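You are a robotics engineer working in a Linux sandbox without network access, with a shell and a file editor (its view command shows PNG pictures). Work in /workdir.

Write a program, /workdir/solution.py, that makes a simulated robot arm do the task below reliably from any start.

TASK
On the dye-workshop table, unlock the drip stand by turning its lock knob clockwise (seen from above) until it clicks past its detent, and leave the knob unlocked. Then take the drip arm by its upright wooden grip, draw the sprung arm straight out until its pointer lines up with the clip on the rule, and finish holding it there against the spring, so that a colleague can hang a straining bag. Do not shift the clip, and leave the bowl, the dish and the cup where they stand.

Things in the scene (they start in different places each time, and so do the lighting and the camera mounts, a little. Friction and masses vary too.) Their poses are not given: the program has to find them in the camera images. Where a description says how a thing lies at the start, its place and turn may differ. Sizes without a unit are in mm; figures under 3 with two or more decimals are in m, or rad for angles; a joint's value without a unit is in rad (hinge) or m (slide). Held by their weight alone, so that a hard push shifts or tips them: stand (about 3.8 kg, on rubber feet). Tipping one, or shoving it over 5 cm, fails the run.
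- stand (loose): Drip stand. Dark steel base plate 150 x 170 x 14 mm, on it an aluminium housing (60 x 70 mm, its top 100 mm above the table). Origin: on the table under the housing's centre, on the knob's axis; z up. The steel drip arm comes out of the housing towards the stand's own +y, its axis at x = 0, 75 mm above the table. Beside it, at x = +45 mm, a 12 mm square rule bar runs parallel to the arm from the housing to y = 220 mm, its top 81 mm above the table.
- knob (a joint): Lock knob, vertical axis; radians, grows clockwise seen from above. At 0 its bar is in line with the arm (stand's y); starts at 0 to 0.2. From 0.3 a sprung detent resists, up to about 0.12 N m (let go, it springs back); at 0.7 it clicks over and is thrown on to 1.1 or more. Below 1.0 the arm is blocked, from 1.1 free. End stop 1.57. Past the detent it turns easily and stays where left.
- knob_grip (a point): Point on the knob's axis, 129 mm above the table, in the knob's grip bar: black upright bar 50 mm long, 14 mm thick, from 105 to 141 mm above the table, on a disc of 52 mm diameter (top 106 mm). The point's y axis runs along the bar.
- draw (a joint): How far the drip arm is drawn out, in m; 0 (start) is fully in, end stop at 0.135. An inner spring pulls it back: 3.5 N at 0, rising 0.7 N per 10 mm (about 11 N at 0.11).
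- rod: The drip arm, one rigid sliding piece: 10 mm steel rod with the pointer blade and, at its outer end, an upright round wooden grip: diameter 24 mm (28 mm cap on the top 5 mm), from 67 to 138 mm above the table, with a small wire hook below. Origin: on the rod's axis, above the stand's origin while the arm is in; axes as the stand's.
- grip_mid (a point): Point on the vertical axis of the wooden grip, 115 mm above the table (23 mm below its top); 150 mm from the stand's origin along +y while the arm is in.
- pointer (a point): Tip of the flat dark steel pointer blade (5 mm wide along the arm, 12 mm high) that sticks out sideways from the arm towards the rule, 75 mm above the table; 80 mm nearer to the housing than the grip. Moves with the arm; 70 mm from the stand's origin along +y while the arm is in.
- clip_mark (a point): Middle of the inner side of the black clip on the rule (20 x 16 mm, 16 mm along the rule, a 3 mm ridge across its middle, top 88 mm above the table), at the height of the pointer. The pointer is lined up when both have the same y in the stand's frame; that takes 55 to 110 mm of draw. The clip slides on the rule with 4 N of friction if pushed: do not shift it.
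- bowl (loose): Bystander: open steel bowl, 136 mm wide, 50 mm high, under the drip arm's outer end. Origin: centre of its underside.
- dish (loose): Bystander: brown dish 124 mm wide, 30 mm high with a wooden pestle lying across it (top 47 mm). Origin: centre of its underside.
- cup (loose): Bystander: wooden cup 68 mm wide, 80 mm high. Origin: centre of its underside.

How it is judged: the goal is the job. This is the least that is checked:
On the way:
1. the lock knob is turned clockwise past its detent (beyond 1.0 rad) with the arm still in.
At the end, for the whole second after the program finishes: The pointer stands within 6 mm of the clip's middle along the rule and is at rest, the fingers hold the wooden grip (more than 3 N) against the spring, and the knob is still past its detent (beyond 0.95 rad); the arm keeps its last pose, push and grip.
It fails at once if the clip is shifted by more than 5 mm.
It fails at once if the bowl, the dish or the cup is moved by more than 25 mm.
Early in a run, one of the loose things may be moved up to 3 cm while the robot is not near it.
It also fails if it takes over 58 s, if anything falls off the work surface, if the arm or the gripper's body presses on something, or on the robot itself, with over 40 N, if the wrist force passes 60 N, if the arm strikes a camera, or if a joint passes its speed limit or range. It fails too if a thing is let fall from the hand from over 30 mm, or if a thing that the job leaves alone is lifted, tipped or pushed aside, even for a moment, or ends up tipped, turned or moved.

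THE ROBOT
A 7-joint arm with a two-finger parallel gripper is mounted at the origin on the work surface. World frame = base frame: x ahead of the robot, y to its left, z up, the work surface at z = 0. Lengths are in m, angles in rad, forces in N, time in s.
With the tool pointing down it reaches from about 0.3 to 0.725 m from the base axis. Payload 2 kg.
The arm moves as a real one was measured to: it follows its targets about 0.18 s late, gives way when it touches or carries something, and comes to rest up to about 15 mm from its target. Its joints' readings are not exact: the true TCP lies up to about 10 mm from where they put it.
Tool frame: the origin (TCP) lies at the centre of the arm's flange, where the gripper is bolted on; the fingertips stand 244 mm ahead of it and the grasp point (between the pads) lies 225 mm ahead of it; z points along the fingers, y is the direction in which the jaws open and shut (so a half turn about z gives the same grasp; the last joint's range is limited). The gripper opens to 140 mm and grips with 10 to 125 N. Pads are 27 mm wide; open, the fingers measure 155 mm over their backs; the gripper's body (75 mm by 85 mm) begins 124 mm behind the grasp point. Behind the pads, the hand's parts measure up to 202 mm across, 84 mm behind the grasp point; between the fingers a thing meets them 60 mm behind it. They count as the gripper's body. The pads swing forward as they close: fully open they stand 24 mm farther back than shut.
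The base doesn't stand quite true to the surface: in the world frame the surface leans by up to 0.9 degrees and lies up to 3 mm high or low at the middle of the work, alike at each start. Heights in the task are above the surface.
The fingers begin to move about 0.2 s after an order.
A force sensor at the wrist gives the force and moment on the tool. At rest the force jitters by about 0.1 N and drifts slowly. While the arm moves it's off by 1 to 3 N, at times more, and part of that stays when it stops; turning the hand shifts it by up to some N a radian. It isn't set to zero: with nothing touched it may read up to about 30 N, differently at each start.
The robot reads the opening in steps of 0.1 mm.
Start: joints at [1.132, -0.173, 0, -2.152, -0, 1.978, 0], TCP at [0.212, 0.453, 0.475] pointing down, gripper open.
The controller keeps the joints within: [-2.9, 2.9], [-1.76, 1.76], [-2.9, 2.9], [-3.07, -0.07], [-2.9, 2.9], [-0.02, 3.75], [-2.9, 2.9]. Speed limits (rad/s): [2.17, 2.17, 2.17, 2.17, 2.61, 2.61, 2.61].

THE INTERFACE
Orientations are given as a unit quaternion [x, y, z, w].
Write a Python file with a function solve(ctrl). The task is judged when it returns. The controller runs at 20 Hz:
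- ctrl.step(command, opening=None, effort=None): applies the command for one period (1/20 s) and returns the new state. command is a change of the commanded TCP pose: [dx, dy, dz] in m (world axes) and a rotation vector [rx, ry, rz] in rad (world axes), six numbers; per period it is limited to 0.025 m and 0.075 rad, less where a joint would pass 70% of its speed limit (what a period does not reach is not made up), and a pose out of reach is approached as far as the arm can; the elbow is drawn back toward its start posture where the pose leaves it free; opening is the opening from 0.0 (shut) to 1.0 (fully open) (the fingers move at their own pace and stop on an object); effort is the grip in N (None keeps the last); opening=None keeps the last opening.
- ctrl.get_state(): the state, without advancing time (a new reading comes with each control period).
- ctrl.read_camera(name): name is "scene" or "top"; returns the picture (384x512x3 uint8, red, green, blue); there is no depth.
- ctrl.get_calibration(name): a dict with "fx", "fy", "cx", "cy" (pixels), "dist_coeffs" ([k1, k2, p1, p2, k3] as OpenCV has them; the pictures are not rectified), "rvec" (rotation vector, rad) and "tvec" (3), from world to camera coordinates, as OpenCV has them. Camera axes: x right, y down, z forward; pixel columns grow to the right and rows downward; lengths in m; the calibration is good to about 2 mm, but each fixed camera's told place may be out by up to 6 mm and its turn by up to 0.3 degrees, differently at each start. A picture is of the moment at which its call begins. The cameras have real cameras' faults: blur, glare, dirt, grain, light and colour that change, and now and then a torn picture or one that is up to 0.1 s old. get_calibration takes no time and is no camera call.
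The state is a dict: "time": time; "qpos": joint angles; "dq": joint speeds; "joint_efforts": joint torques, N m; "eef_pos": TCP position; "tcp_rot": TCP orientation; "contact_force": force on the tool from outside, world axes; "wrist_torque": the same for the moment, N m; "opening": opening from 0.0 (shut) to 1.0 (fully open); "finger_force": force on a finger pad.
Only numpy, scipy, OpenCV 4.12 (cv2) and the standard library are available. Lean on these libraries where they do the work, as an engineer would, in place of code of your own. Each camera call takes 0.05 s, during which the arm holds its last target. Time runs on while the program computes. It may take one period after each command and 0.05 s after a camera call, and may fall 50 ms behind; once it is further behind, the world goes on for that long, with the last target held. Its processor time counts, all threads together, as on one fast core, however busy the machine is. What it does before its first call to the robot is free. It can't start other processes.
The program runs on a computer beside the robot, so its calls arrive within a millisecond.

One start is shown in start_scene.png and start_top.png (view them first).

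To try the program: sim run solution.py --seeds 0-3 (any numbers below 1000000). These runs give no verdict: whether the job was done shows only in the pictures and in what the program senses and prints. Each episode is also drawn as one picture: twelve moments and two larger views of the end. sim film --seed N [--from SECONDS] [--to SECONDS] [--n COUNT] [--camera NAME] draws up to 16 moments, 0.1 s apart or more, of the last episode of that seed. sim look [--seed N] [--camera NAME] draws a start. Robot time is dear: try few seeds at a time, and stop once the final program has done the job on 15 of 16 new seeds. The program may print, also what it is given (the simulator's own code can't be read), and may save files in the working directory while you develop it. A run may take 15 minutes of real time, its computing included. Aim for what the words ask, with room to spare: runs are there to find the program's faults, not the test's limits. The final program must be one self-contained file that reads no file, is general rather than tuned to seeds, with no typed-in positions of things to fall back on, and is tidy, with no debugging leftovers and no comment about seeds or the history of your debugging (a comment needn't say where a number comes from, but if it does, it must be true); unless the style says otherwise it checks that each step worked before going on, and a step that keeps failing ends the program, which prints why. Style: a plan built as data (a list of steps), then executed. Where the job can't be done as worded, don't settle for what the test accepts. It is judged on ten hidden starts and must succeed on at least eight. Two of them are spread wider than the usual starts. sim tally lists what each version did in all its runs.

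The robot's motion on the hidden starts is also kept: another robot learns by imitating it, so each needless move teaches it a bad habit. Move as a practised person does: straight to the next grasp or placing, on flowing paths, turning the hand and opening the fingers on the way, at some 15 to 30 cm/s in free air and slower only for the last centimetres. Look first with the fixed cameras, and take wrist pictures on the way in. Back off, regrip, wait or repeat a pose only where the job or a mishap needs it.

View /workdir/start_scene.png

View /workdir/start_top.png

```bash
cd /workdir; ls -la; sim --help; sim run --help; sim look --help; sim film --help; nproc; python3 -V
```

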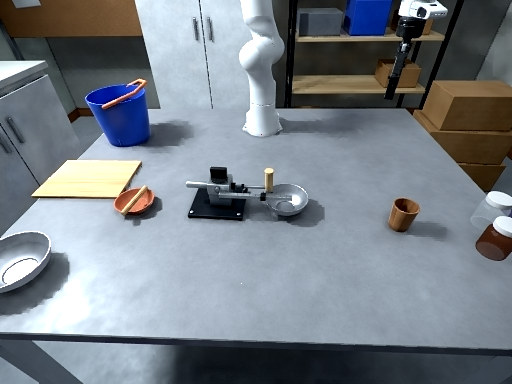

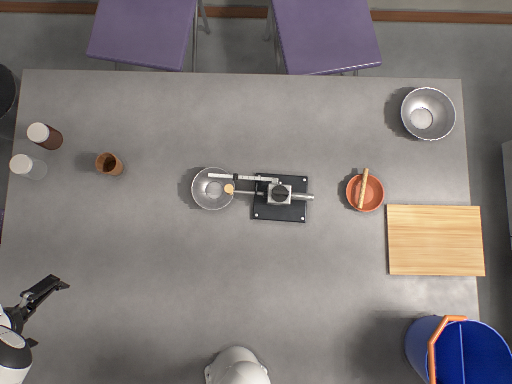

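```text
total 512
drwxr-xr-x  3 agent agent   4096 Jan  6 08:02 .
drwxr-xr-x 23 root  root    4096 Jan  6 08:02 ..
drwxr-xr-x  2 agent agent   4096 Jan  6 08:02 pics
-rw-r--r--  1 agent agent 237126 Jan  1  1970 start_scene.png
-rw-r--r--  1 agent agent 271050 Jan  1  1970 start_top.png
usage: sim [-h] {run,look,film,tally} ...

positional arguments:
  {run,look,film,tally}

options:
  -h, --help            show this help message and exit
usage: sim run [-h] [--seeds SEEDS] [--film] program

positional arguments:
  program

options:
  -h, --help     show this help message and exit
  --seeds SEEDS
  --film
usage: sim look [-h] [--seed SEED] [--camera CAMERA]

options:
  -h, --help       show this help message and exit
  --seed SEED
  --camera CAMERA
usage: sim film [-h] [--seed SEED] [--from START] [--to STOP] [--n N]
                [--camera CAMERA]

options:
  -h, --help       show this help message and exit
  --seed SEED
  --from START
  --to STOP
  --n N
  --camera CAMERA
4
Python 3.13.15
```

```bash
cd /workdir; mkdir -p data; cat > cap.py <<'E'
import numpy as np, pickle, os, time
def solve(ctrl):
    d={'state':ctrl.get_state(),'cal':{n:ctrl.get_calibration(n) for n in('top','scene')},'top':[],'scene':[]}
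    for i in range(4):
        for n in('top','scene'): d[n].append(ctrl.read_camera(n))
    k=len(os.listdir('/workdir/data'))
    pickle.dump(d,open('/workdir/data/c%d.pkl'%time.time_ns(),'wb'))
    print(d['state'],d['cal'])
E
sim run cap.py --seeds 0-3; ls -la data pics; sim look --seed 5; ls pics; sim tally
```

```text
seed 0: ran (1.7 s)
  peaks (forces smoothed over 0.04 s; joint_speed as a share of its limit): {'wrist_N': 0.04, 'joint_speed': 0.0}
  printed:
    {'time': 0.0, 'qpos': array([ 1.13198807e+00, -1.74063029e-01,  2.28679272e-05, -2.15064743e+00,
            6.02904612e-08,  1.97807292e+00,  2.22385748e-05]), 'dq': array([-0.00186457, -0.00112305, -0.00164767,  0.00035592,  0.00078501,
            0.00290552,  0.00028949]), 'joint_efforts': array([ -0.29980668, -25.40627515,  -0.51619056,  23.65106149,
             0.64778291,   2.49858078,   0.14082522]), 'eef_pos': array([0.21244871, 0.45269605, 0.47589692]), 'tcp_rot': array([ 8.44055657e-01,  5.36255065e-01,  6.29235167e-04, -3.97479237e-04]), 'contact_force': array([  5.76913935,  11.1547955 , -18.68852455]), 'wrist_torque': array([ 0.25848865, -0.34892033, -0.12975554]), 'finger_force': 0.0, 'opening': 1.0} {'top': {'fx': 391.672, 'fy': 391.672, 'cx': 253.02800000000002, 'cy': 173.652, 'dist_coeffs': array([0., 0., 0., 0., 0.]), 'rvec': array([ 2.12392771, -2.14063688,  0.17138039]), 'tvec': array([-0.03068399,  0.58230703,  1.14345128])}, 'scene': {'fx': 278.93333333333334, 'fy': 278.93333333333334, 'cx': 255.76666666666668, 'cy': 191.76666666666668, 'dist_coeffs': array([0., 0., 0., 0., 0.]), 'rvec': array([ 1.61028672,  1.78829965, -0.83288664]), 'tvec': array([ 0.07367692, -0.28051243,  1.29117851])}}
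seed 1: ran (1.7 s)
  peaks (forces smoothed over 0.04 s; joint_speed as a share of its limit): {'wrist_N': 0.04, 'joint_speed': 0.0}
  printed:
    {'time': 0.0, 'qpos': array([ 1.13200241e+00, -1.74049892e-01,  2.87626394e-06, -2.15066170e+00,
            4.10979879e-06,  1.97811083e+00, -6.09592842e-06]), 'dq': array([-0.00159808, -0.00044625,  0.00182926,  0.00193249,  0.00101377,
            0.00152221,  0.0008116 ]), 'joint_efforts': array([ -0.29882098, -25.39894062,  -0.51266458,  23.65979244,
             0.65431642,   2.50139776,   0.14071038]), 'eef_pos': array([0.21245277, 0.45269782, 0.47588693]), 'tcp_rot': array([ 8.44049922e-01,  5.36264084e-01,  6.31752048e-04, -4.03317758e-04]), 'contact_force': array([  1.67950871, -10.58677158,  -4.81780934]), 'wrist_torque': array([-0.11481947,  0.03811401, -0.13487511]), 'finger_force': 0.0, 'opening': 1.0} {'top': {'fx': 391.672, 'fy': 391.672, 'cx': 253.02800000000002, 'cy': 173.652, 'dist_coeffs': array([0., 0., 0., 0., 0.]), 'rvec': array([ 2.10306722, -2.14771084,  0.17456906]), 'tvec': array([-0.00807287,  0.57865723,  1.16249408])}, 'scene': {'fx': 278.93333333333334, 'fy': 278.93333333333334, 'cx': 255.76666666666668, 'cy': 191.76666666666668, 'dist_coeffs': array([0., 0., 0., 0., 0.]), 'rvec': array([ 1.62614457,  1.71950506, -0.83307249]), 'tvec': array([ 0.03650942, -0.27245361,  1.27902798])}}
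seed 2: ran (1.7 s)
  peaks (forces smoothed over 0.04 s; joint_speed as a share of its limit): {'wrist_N': 0.04, 'joint_speed': 0.0}
  printed:
    {'time': 0.0, 'qpos': array([ 1.13202170e+00, -1.74049401e-01,  1.20960629e-05, -2.15064876e+00,
           -1.14865182e-05,  1.97812233e+00,  3.45760211e-06]), 'dq': array([ 0.00109388,  0.00028087,  0.00095375, -0.00097267,  0.0007888 ,
            0.00059233,  0.00024827]), 'joint_efforts': array([ -0.299939  , -25.40567289,  -0.52362663,  23.65098149,
             0.64979228,   2.49907857,   0.13289176]), 'eef_pos': array([0.21244216, 0.45270684, 0.47589382]), 'tcp_rot': array([ 8.44043213e-01,  5.36274626e-01,  6.46117729e-04, -4.03030316e-04]), 'contact_force': array([ -0.43074902,  -4.07320696, -16.02536679]), 'wrist_torque': array([ 0.15685429,  0.21443473, -0.05960466]), 'finger_force': 0.0, 'opening': 1.0} {'top': {'fx': 391.672, 'fy': 391.672, 'cx': 253.02800000000002, 'cy': 173.652, 'dist_coeffs': array([0., 0., 0., 0., 0.]), 'rvec': array([ 2.15833372, -2.12351181,  0.20161835]), 'tvec': array([-0.04362748,  0.58456199,  1.1678356 ])}, 'scene': {'fx': 278.93333333333334, 'fy': 278.93333333333334, 'cx': 255.76666666666668, 'cy': 191.76666666666668, 'dist_coeffs': array([0., 0., 0., 0., 0.]), 'rvec': array([ 1.60963294,  1.78833588, -0.87166341]), 'tvec': array([ 0.09809116, -0.28766233,  1.29922304])}}
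seed 3: ran (1.7 s)
  peaks (forces smoothed over 0.04 s; joint_speed as a share of its limit): {'wrist_N': 0.04, 'joint_speed': 0.0}
  printed:
    {'time': 0.0, 'qpos': array([ 1.13200780e+00, -1.74051980e-01, -2.22181588e-06, -2.15065039e+00,
            2.34034117e-05,  1.97810328e+00,  7.97788792e-06]), 'dq': array([ 1.42604229e-04,  6.40542654e-04, -4.98024277e-04, -5.48357074e-04,
           -9.41222551e-05, -9.69960957e-04,  1.06123088e-05]), 'joint_efforts': array([ -0.29249253, -25.40254079,  -0.51979735,  23.6442832 ,
             0.6496016 ,   2.50333572,   0.14224113]), 'eef_pos': array([0.21245201, 0.45269923, 0.47589266]), 'tcp_rot': array([ 8.44055640e-01,  5.36255080e-01,  6.29224839e-04, -4.12739099e-04]), 'contact_force': array([ 5.25070822, -0.04204607,  0.44946206]), 'wrist_torque': array([ 0.00086199, -0.0719613 , -0.03829626]), 'finger_force': 0.0, 'opening': 1.0} {'top': {'fx': 391.672, 'fy': 391.672, 'cx': 253.02800000000002, 'cy': 173.652, 'dist_coeffs': array([0., 0., 0., 0., 0.]), 'rvec': array([ 2.1647955 , -2.11760906,  0.13194552]), 'tvec': array([-0.02084261,  0.56213064,  1.18468714])}, 'scene': {'fx': 278.93333333333334, 'fy': 278.93333333333334, 'cx': 255.76666666666668, 'cy': 191.76666666666668, 'dist_coeffs': array([0., 0., 0., 0., 0.]), 'rvec': array([ 1.61861355,  1.77396645, -0.84964829]), 'tvec': array([ 0.08428967, -0.29041693,  1.29903389])}}
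4 run
data:
total 18456
drwxr-xr-x 2 agent agent    4096 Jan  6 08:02 .
drwxr-xr-x 4 agent agent    4096 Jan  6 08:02 ..
-rw-r--r-- 1 agent agent 4720300 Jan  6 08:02 c1799222558049441839.pkl
-rw-r--r-- 1 agent agent 4720300 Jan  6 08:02 c1799222558192510283.pkl
-rw-r--r-- 1 agent agent 4720300 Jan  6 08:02 c1799222558741033265.pkl
-rw-r--r-- 1 agent agent 4720300 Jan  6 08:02 c1799222558907861758.pkl

pics:
total 8
drwxr-xr-x 2 agent agent 4096 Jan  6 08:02 .
drwxr-xr-x 4 agent agent 4096 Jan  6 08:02 ..
picture: /workdir/pics/look_1.png
look_1.png
version 1, cap.py: 4 runs, on seeds 0-3; peak wrist force 0 N, highest fall 0 mm, largest shift of a thing to be left alone 0 mm
The program as it stands hasn't run.
```

```bash
cd /workdir; sim run cap.py --seeds 4-15 | grep -c ran; cat > mont.py <<'E'
import pickle,glob,cv2,numpy as np
fs=sorted(glob.glob('data/c*.pkl'))
for n in('top','scene'):
    ims=[pickle.load(open(f,'rb'))[n][0][...,::-1] for f in fs]
    cv2.imwrite(f'm_{n}.png',np.vstack([np.hstack(ims[i:i+4]) for i in range(0,16,4)]))
E
python3 mont.py
```

View /workdir/m_top.png

View /workdir/m_scene.png

```text
12
```

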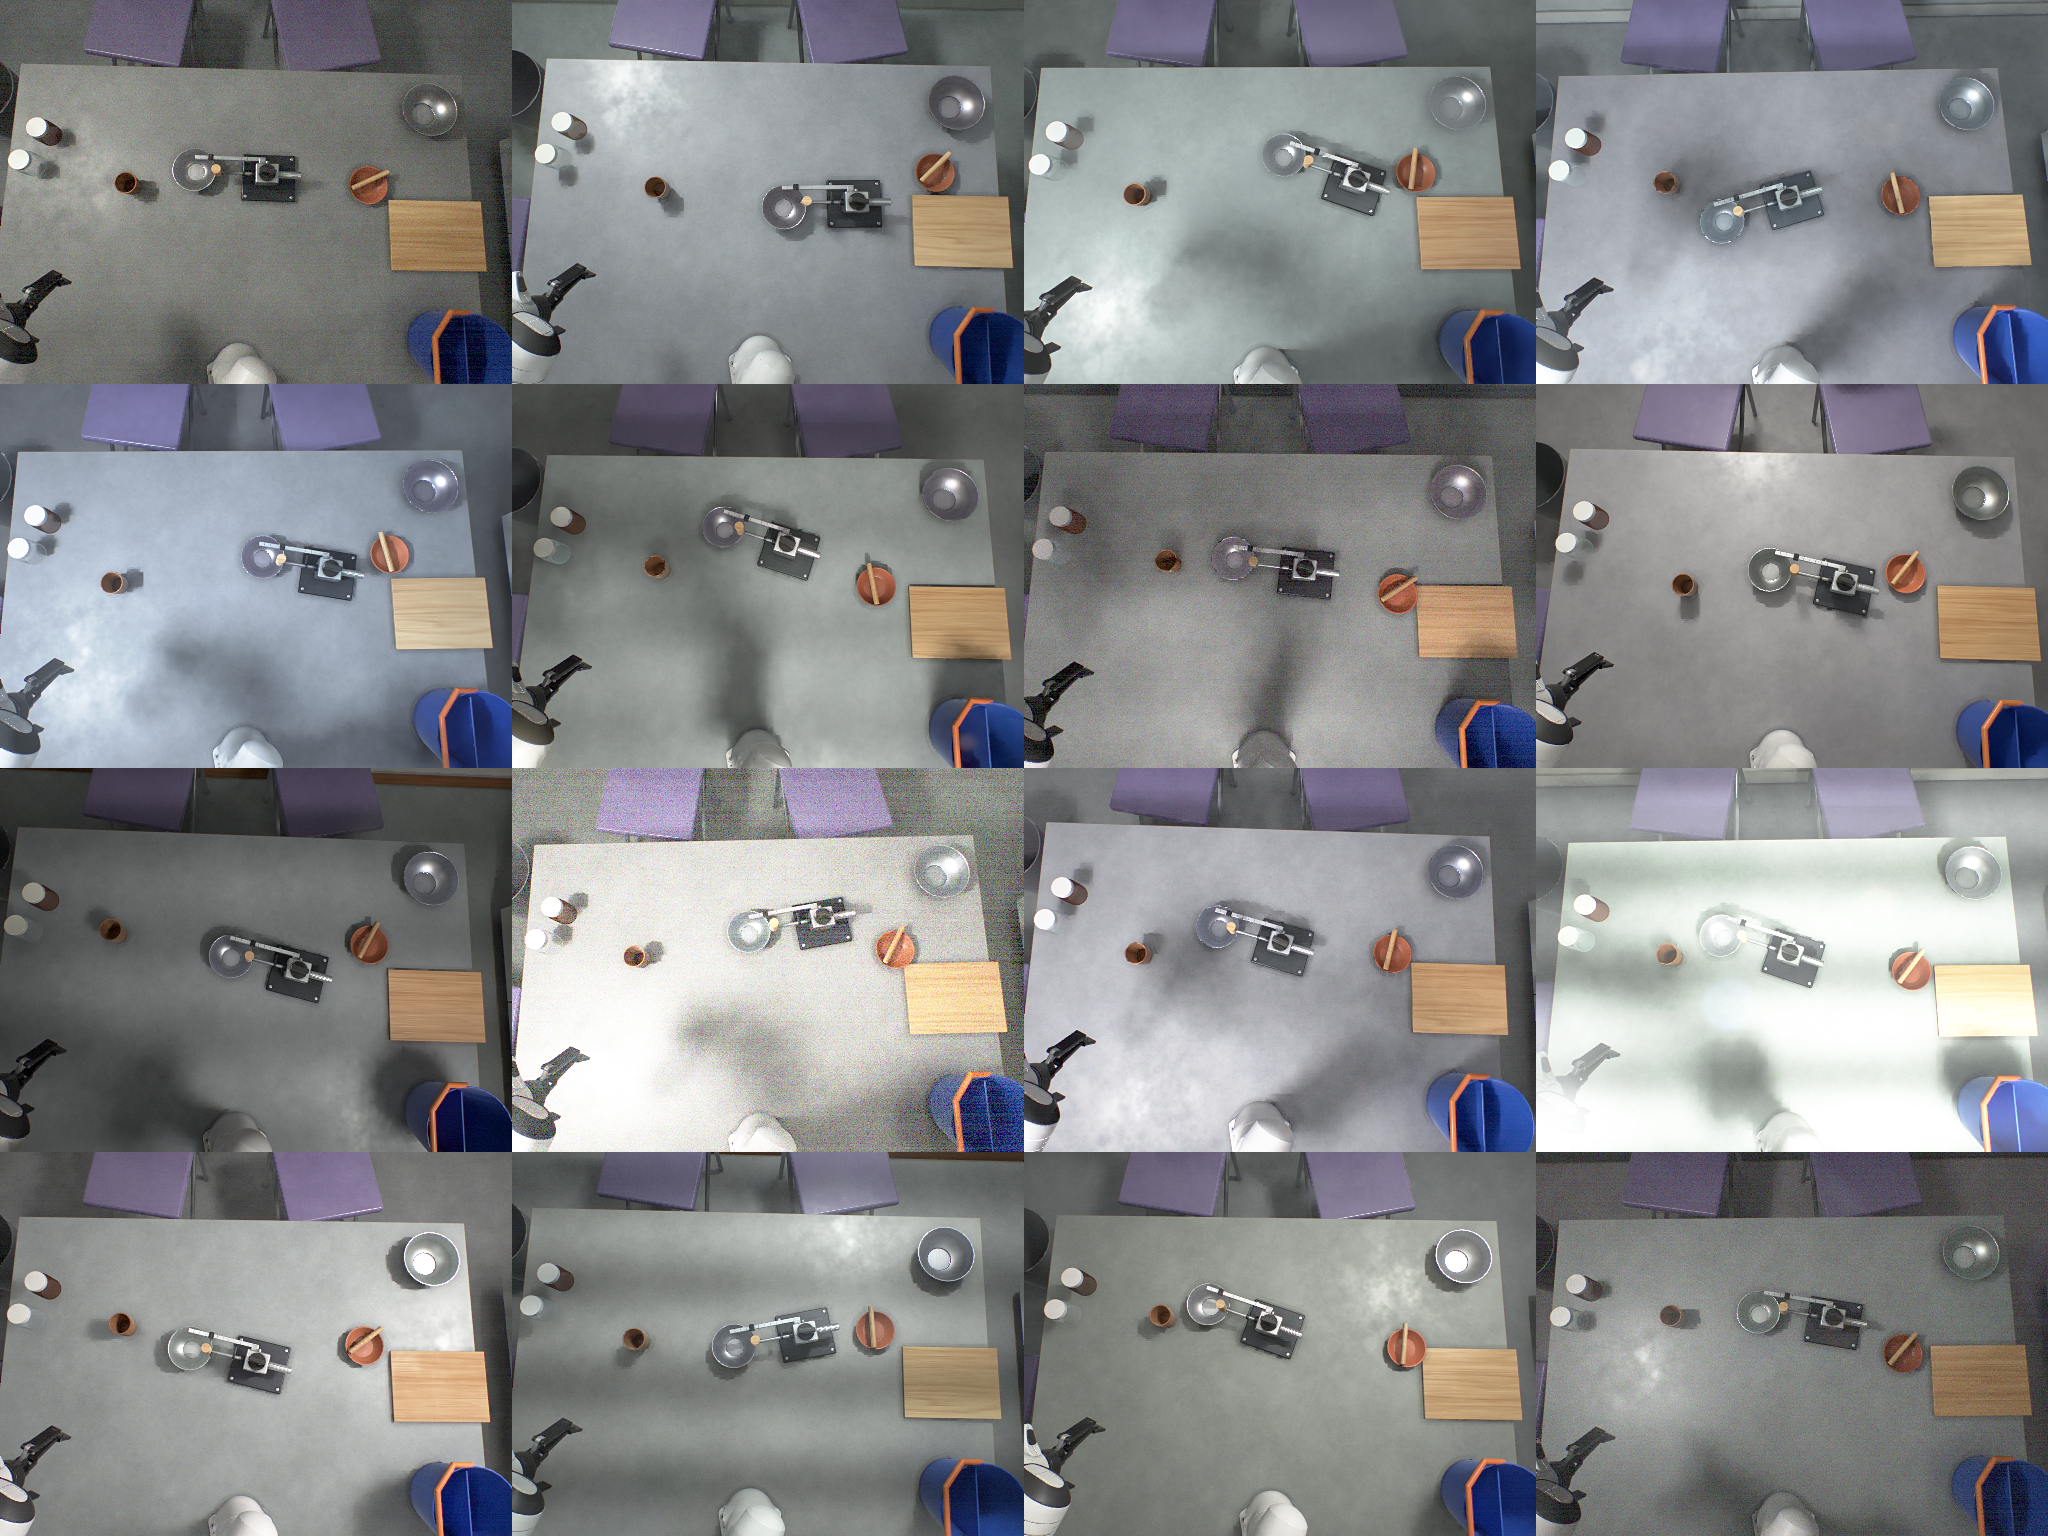

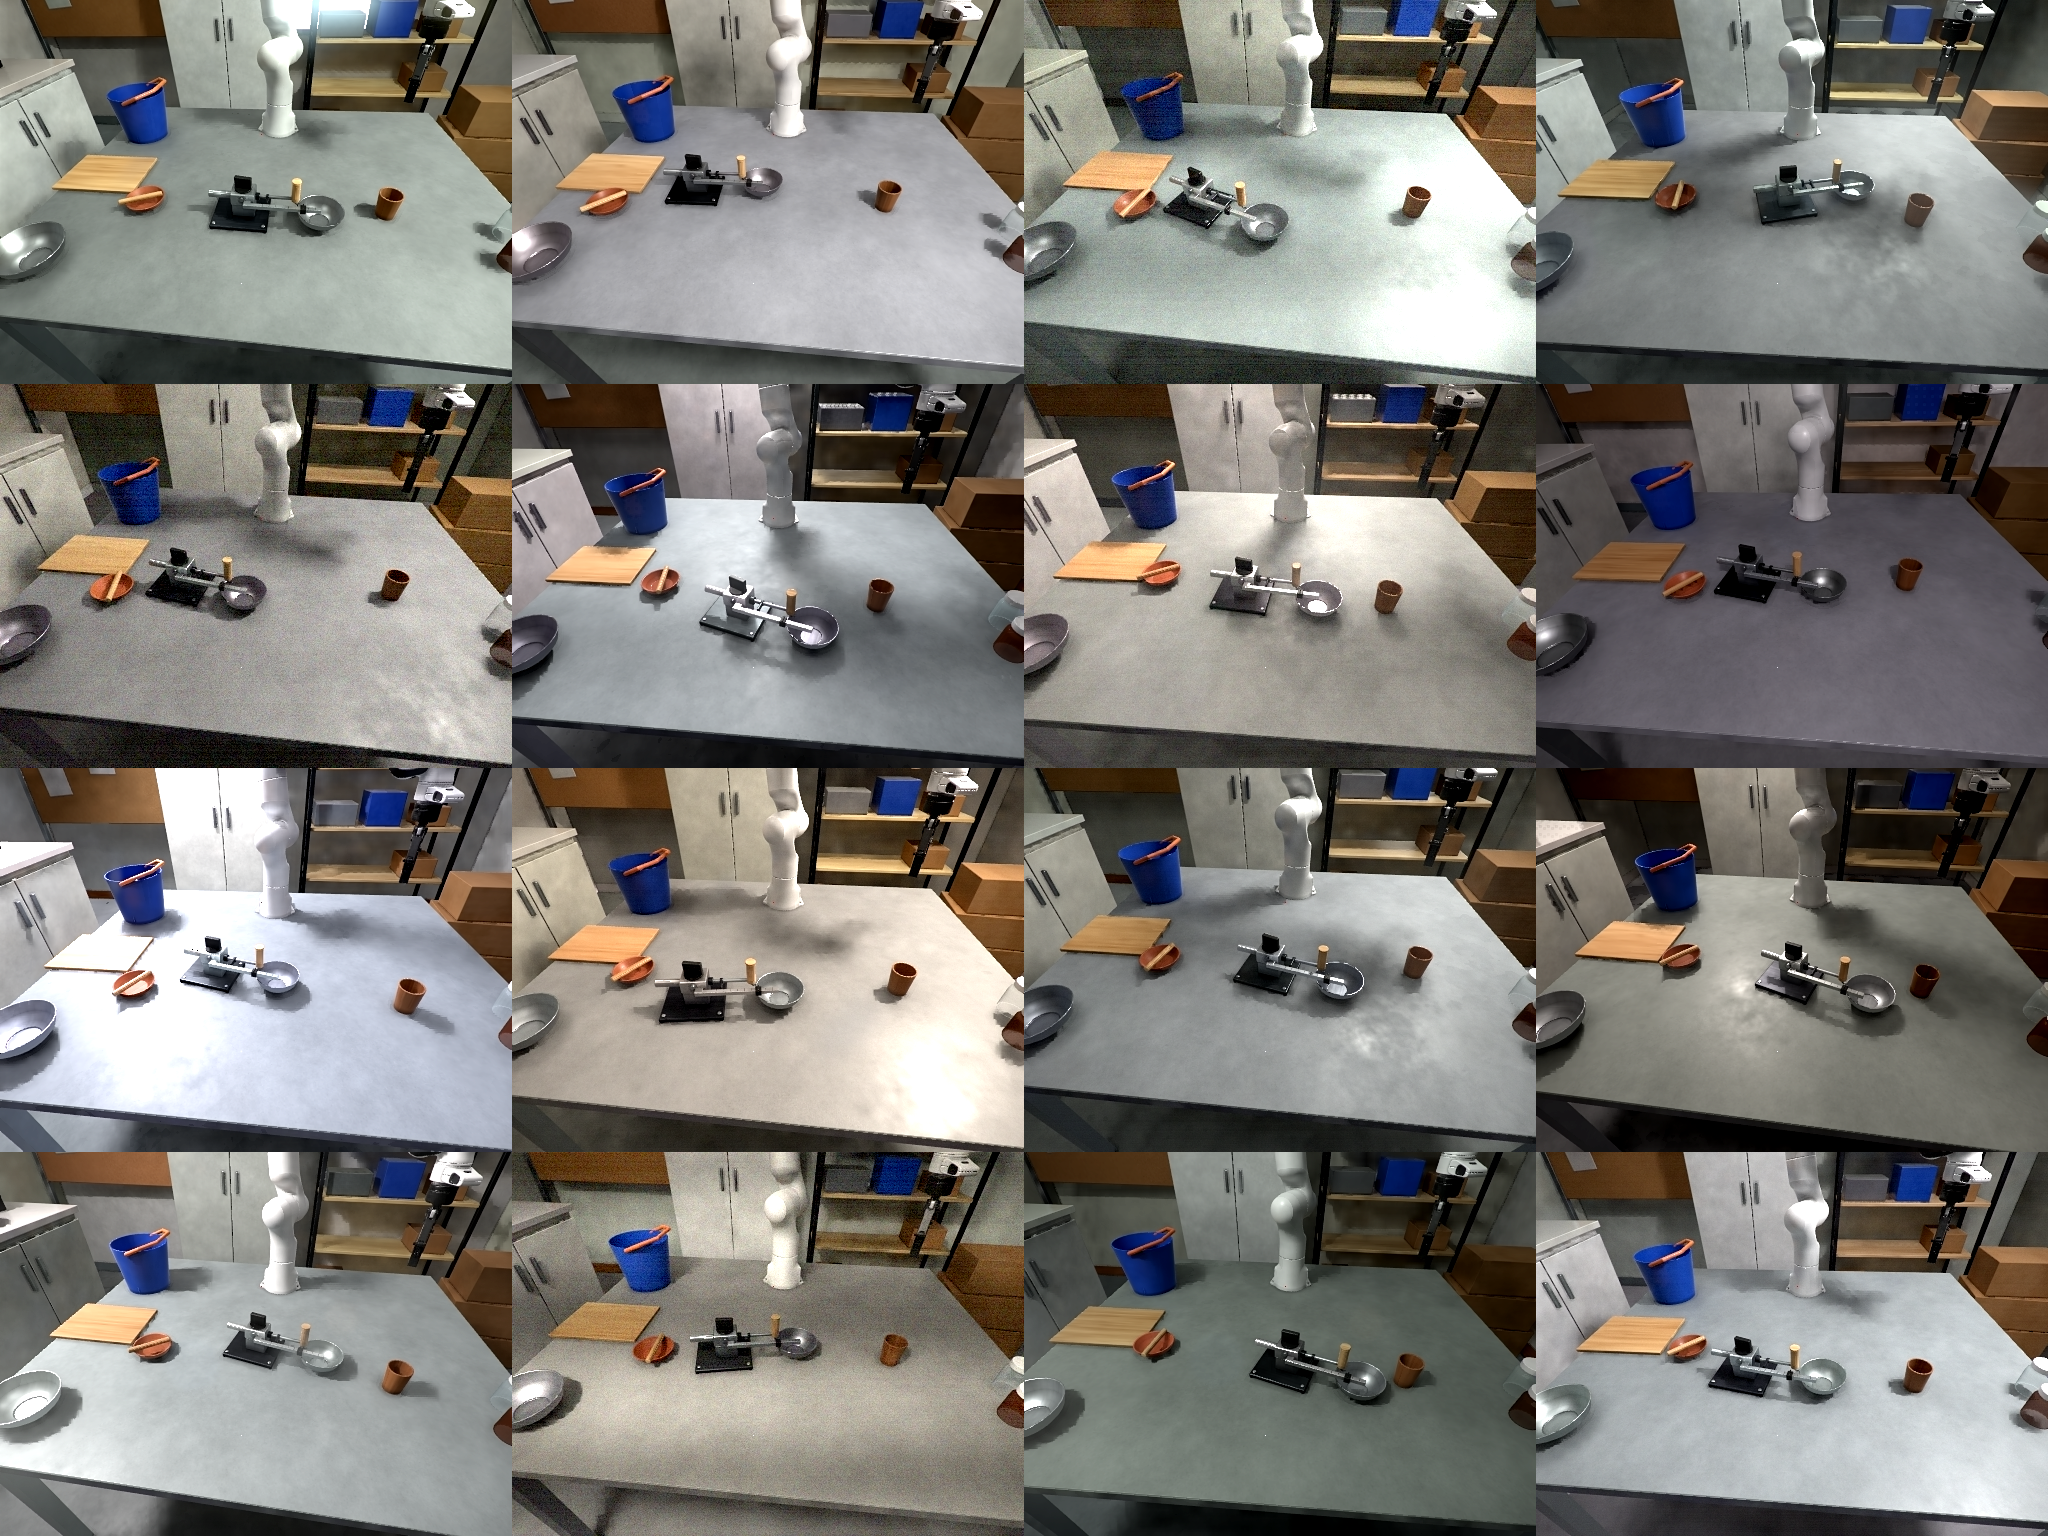

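```bash
cd /workdir; cat > zoom.py <<'E'
import pickle,glob,cv2,numpy as np
fs=sorted(glob.glob('data/c*.pkl'))
C={'top':{0:(240,175),1:(315,203),7:(275,195),11:(228,180)},'scene':{0:(275,200),1:(210,178),7:(245,190),11:(290,205)}}
rows=[]
for k in (0,1,7,11):
    d=pickle.load(open(fs[k],'rb')); r=[]
    for n in('top','scene'):
        im=np.mean(d[n],0).astype(np.uint8)[...,::-1]; u,v=C[n][k]
        r.append(cv2.resize(im[v-38:v+38,u-75:u+75],None,fx=6,fy=6,interpolation=cv2.INTER_CUBIC))
    rows.append(np.hstack(r))
cv2.imwrite('z.png',np.vstack(rows))
a=cv2.imread('start_top.png')[155:235,185:325];b=cv2.imread('start_scene.png')[150:230,175:315]
cv2.imwrite('z2.png',cv2.resize(np.vstack([a,b]),None,fx=9,fy=9,interpolation=cv2.INTER_CUBIC))
for n in('top','scene'):
    c=d['cal'][n];R=cv2.Rodrigues(c['rvec'])[0];print(n,-R.T@c['tvec'],R[2])
E
python3 zoom.py
```

View /workdir/z.png

View /workdir/z2.png

```text
top [ 0.3749131  -0.03889307  1.2554331 ] [ 0.16476217  0.02143826 -0.98610031]
scene [1.17452376 0.04827792 0.58357484] [-0.78018426 -0.08705623 -0.61946246]
```

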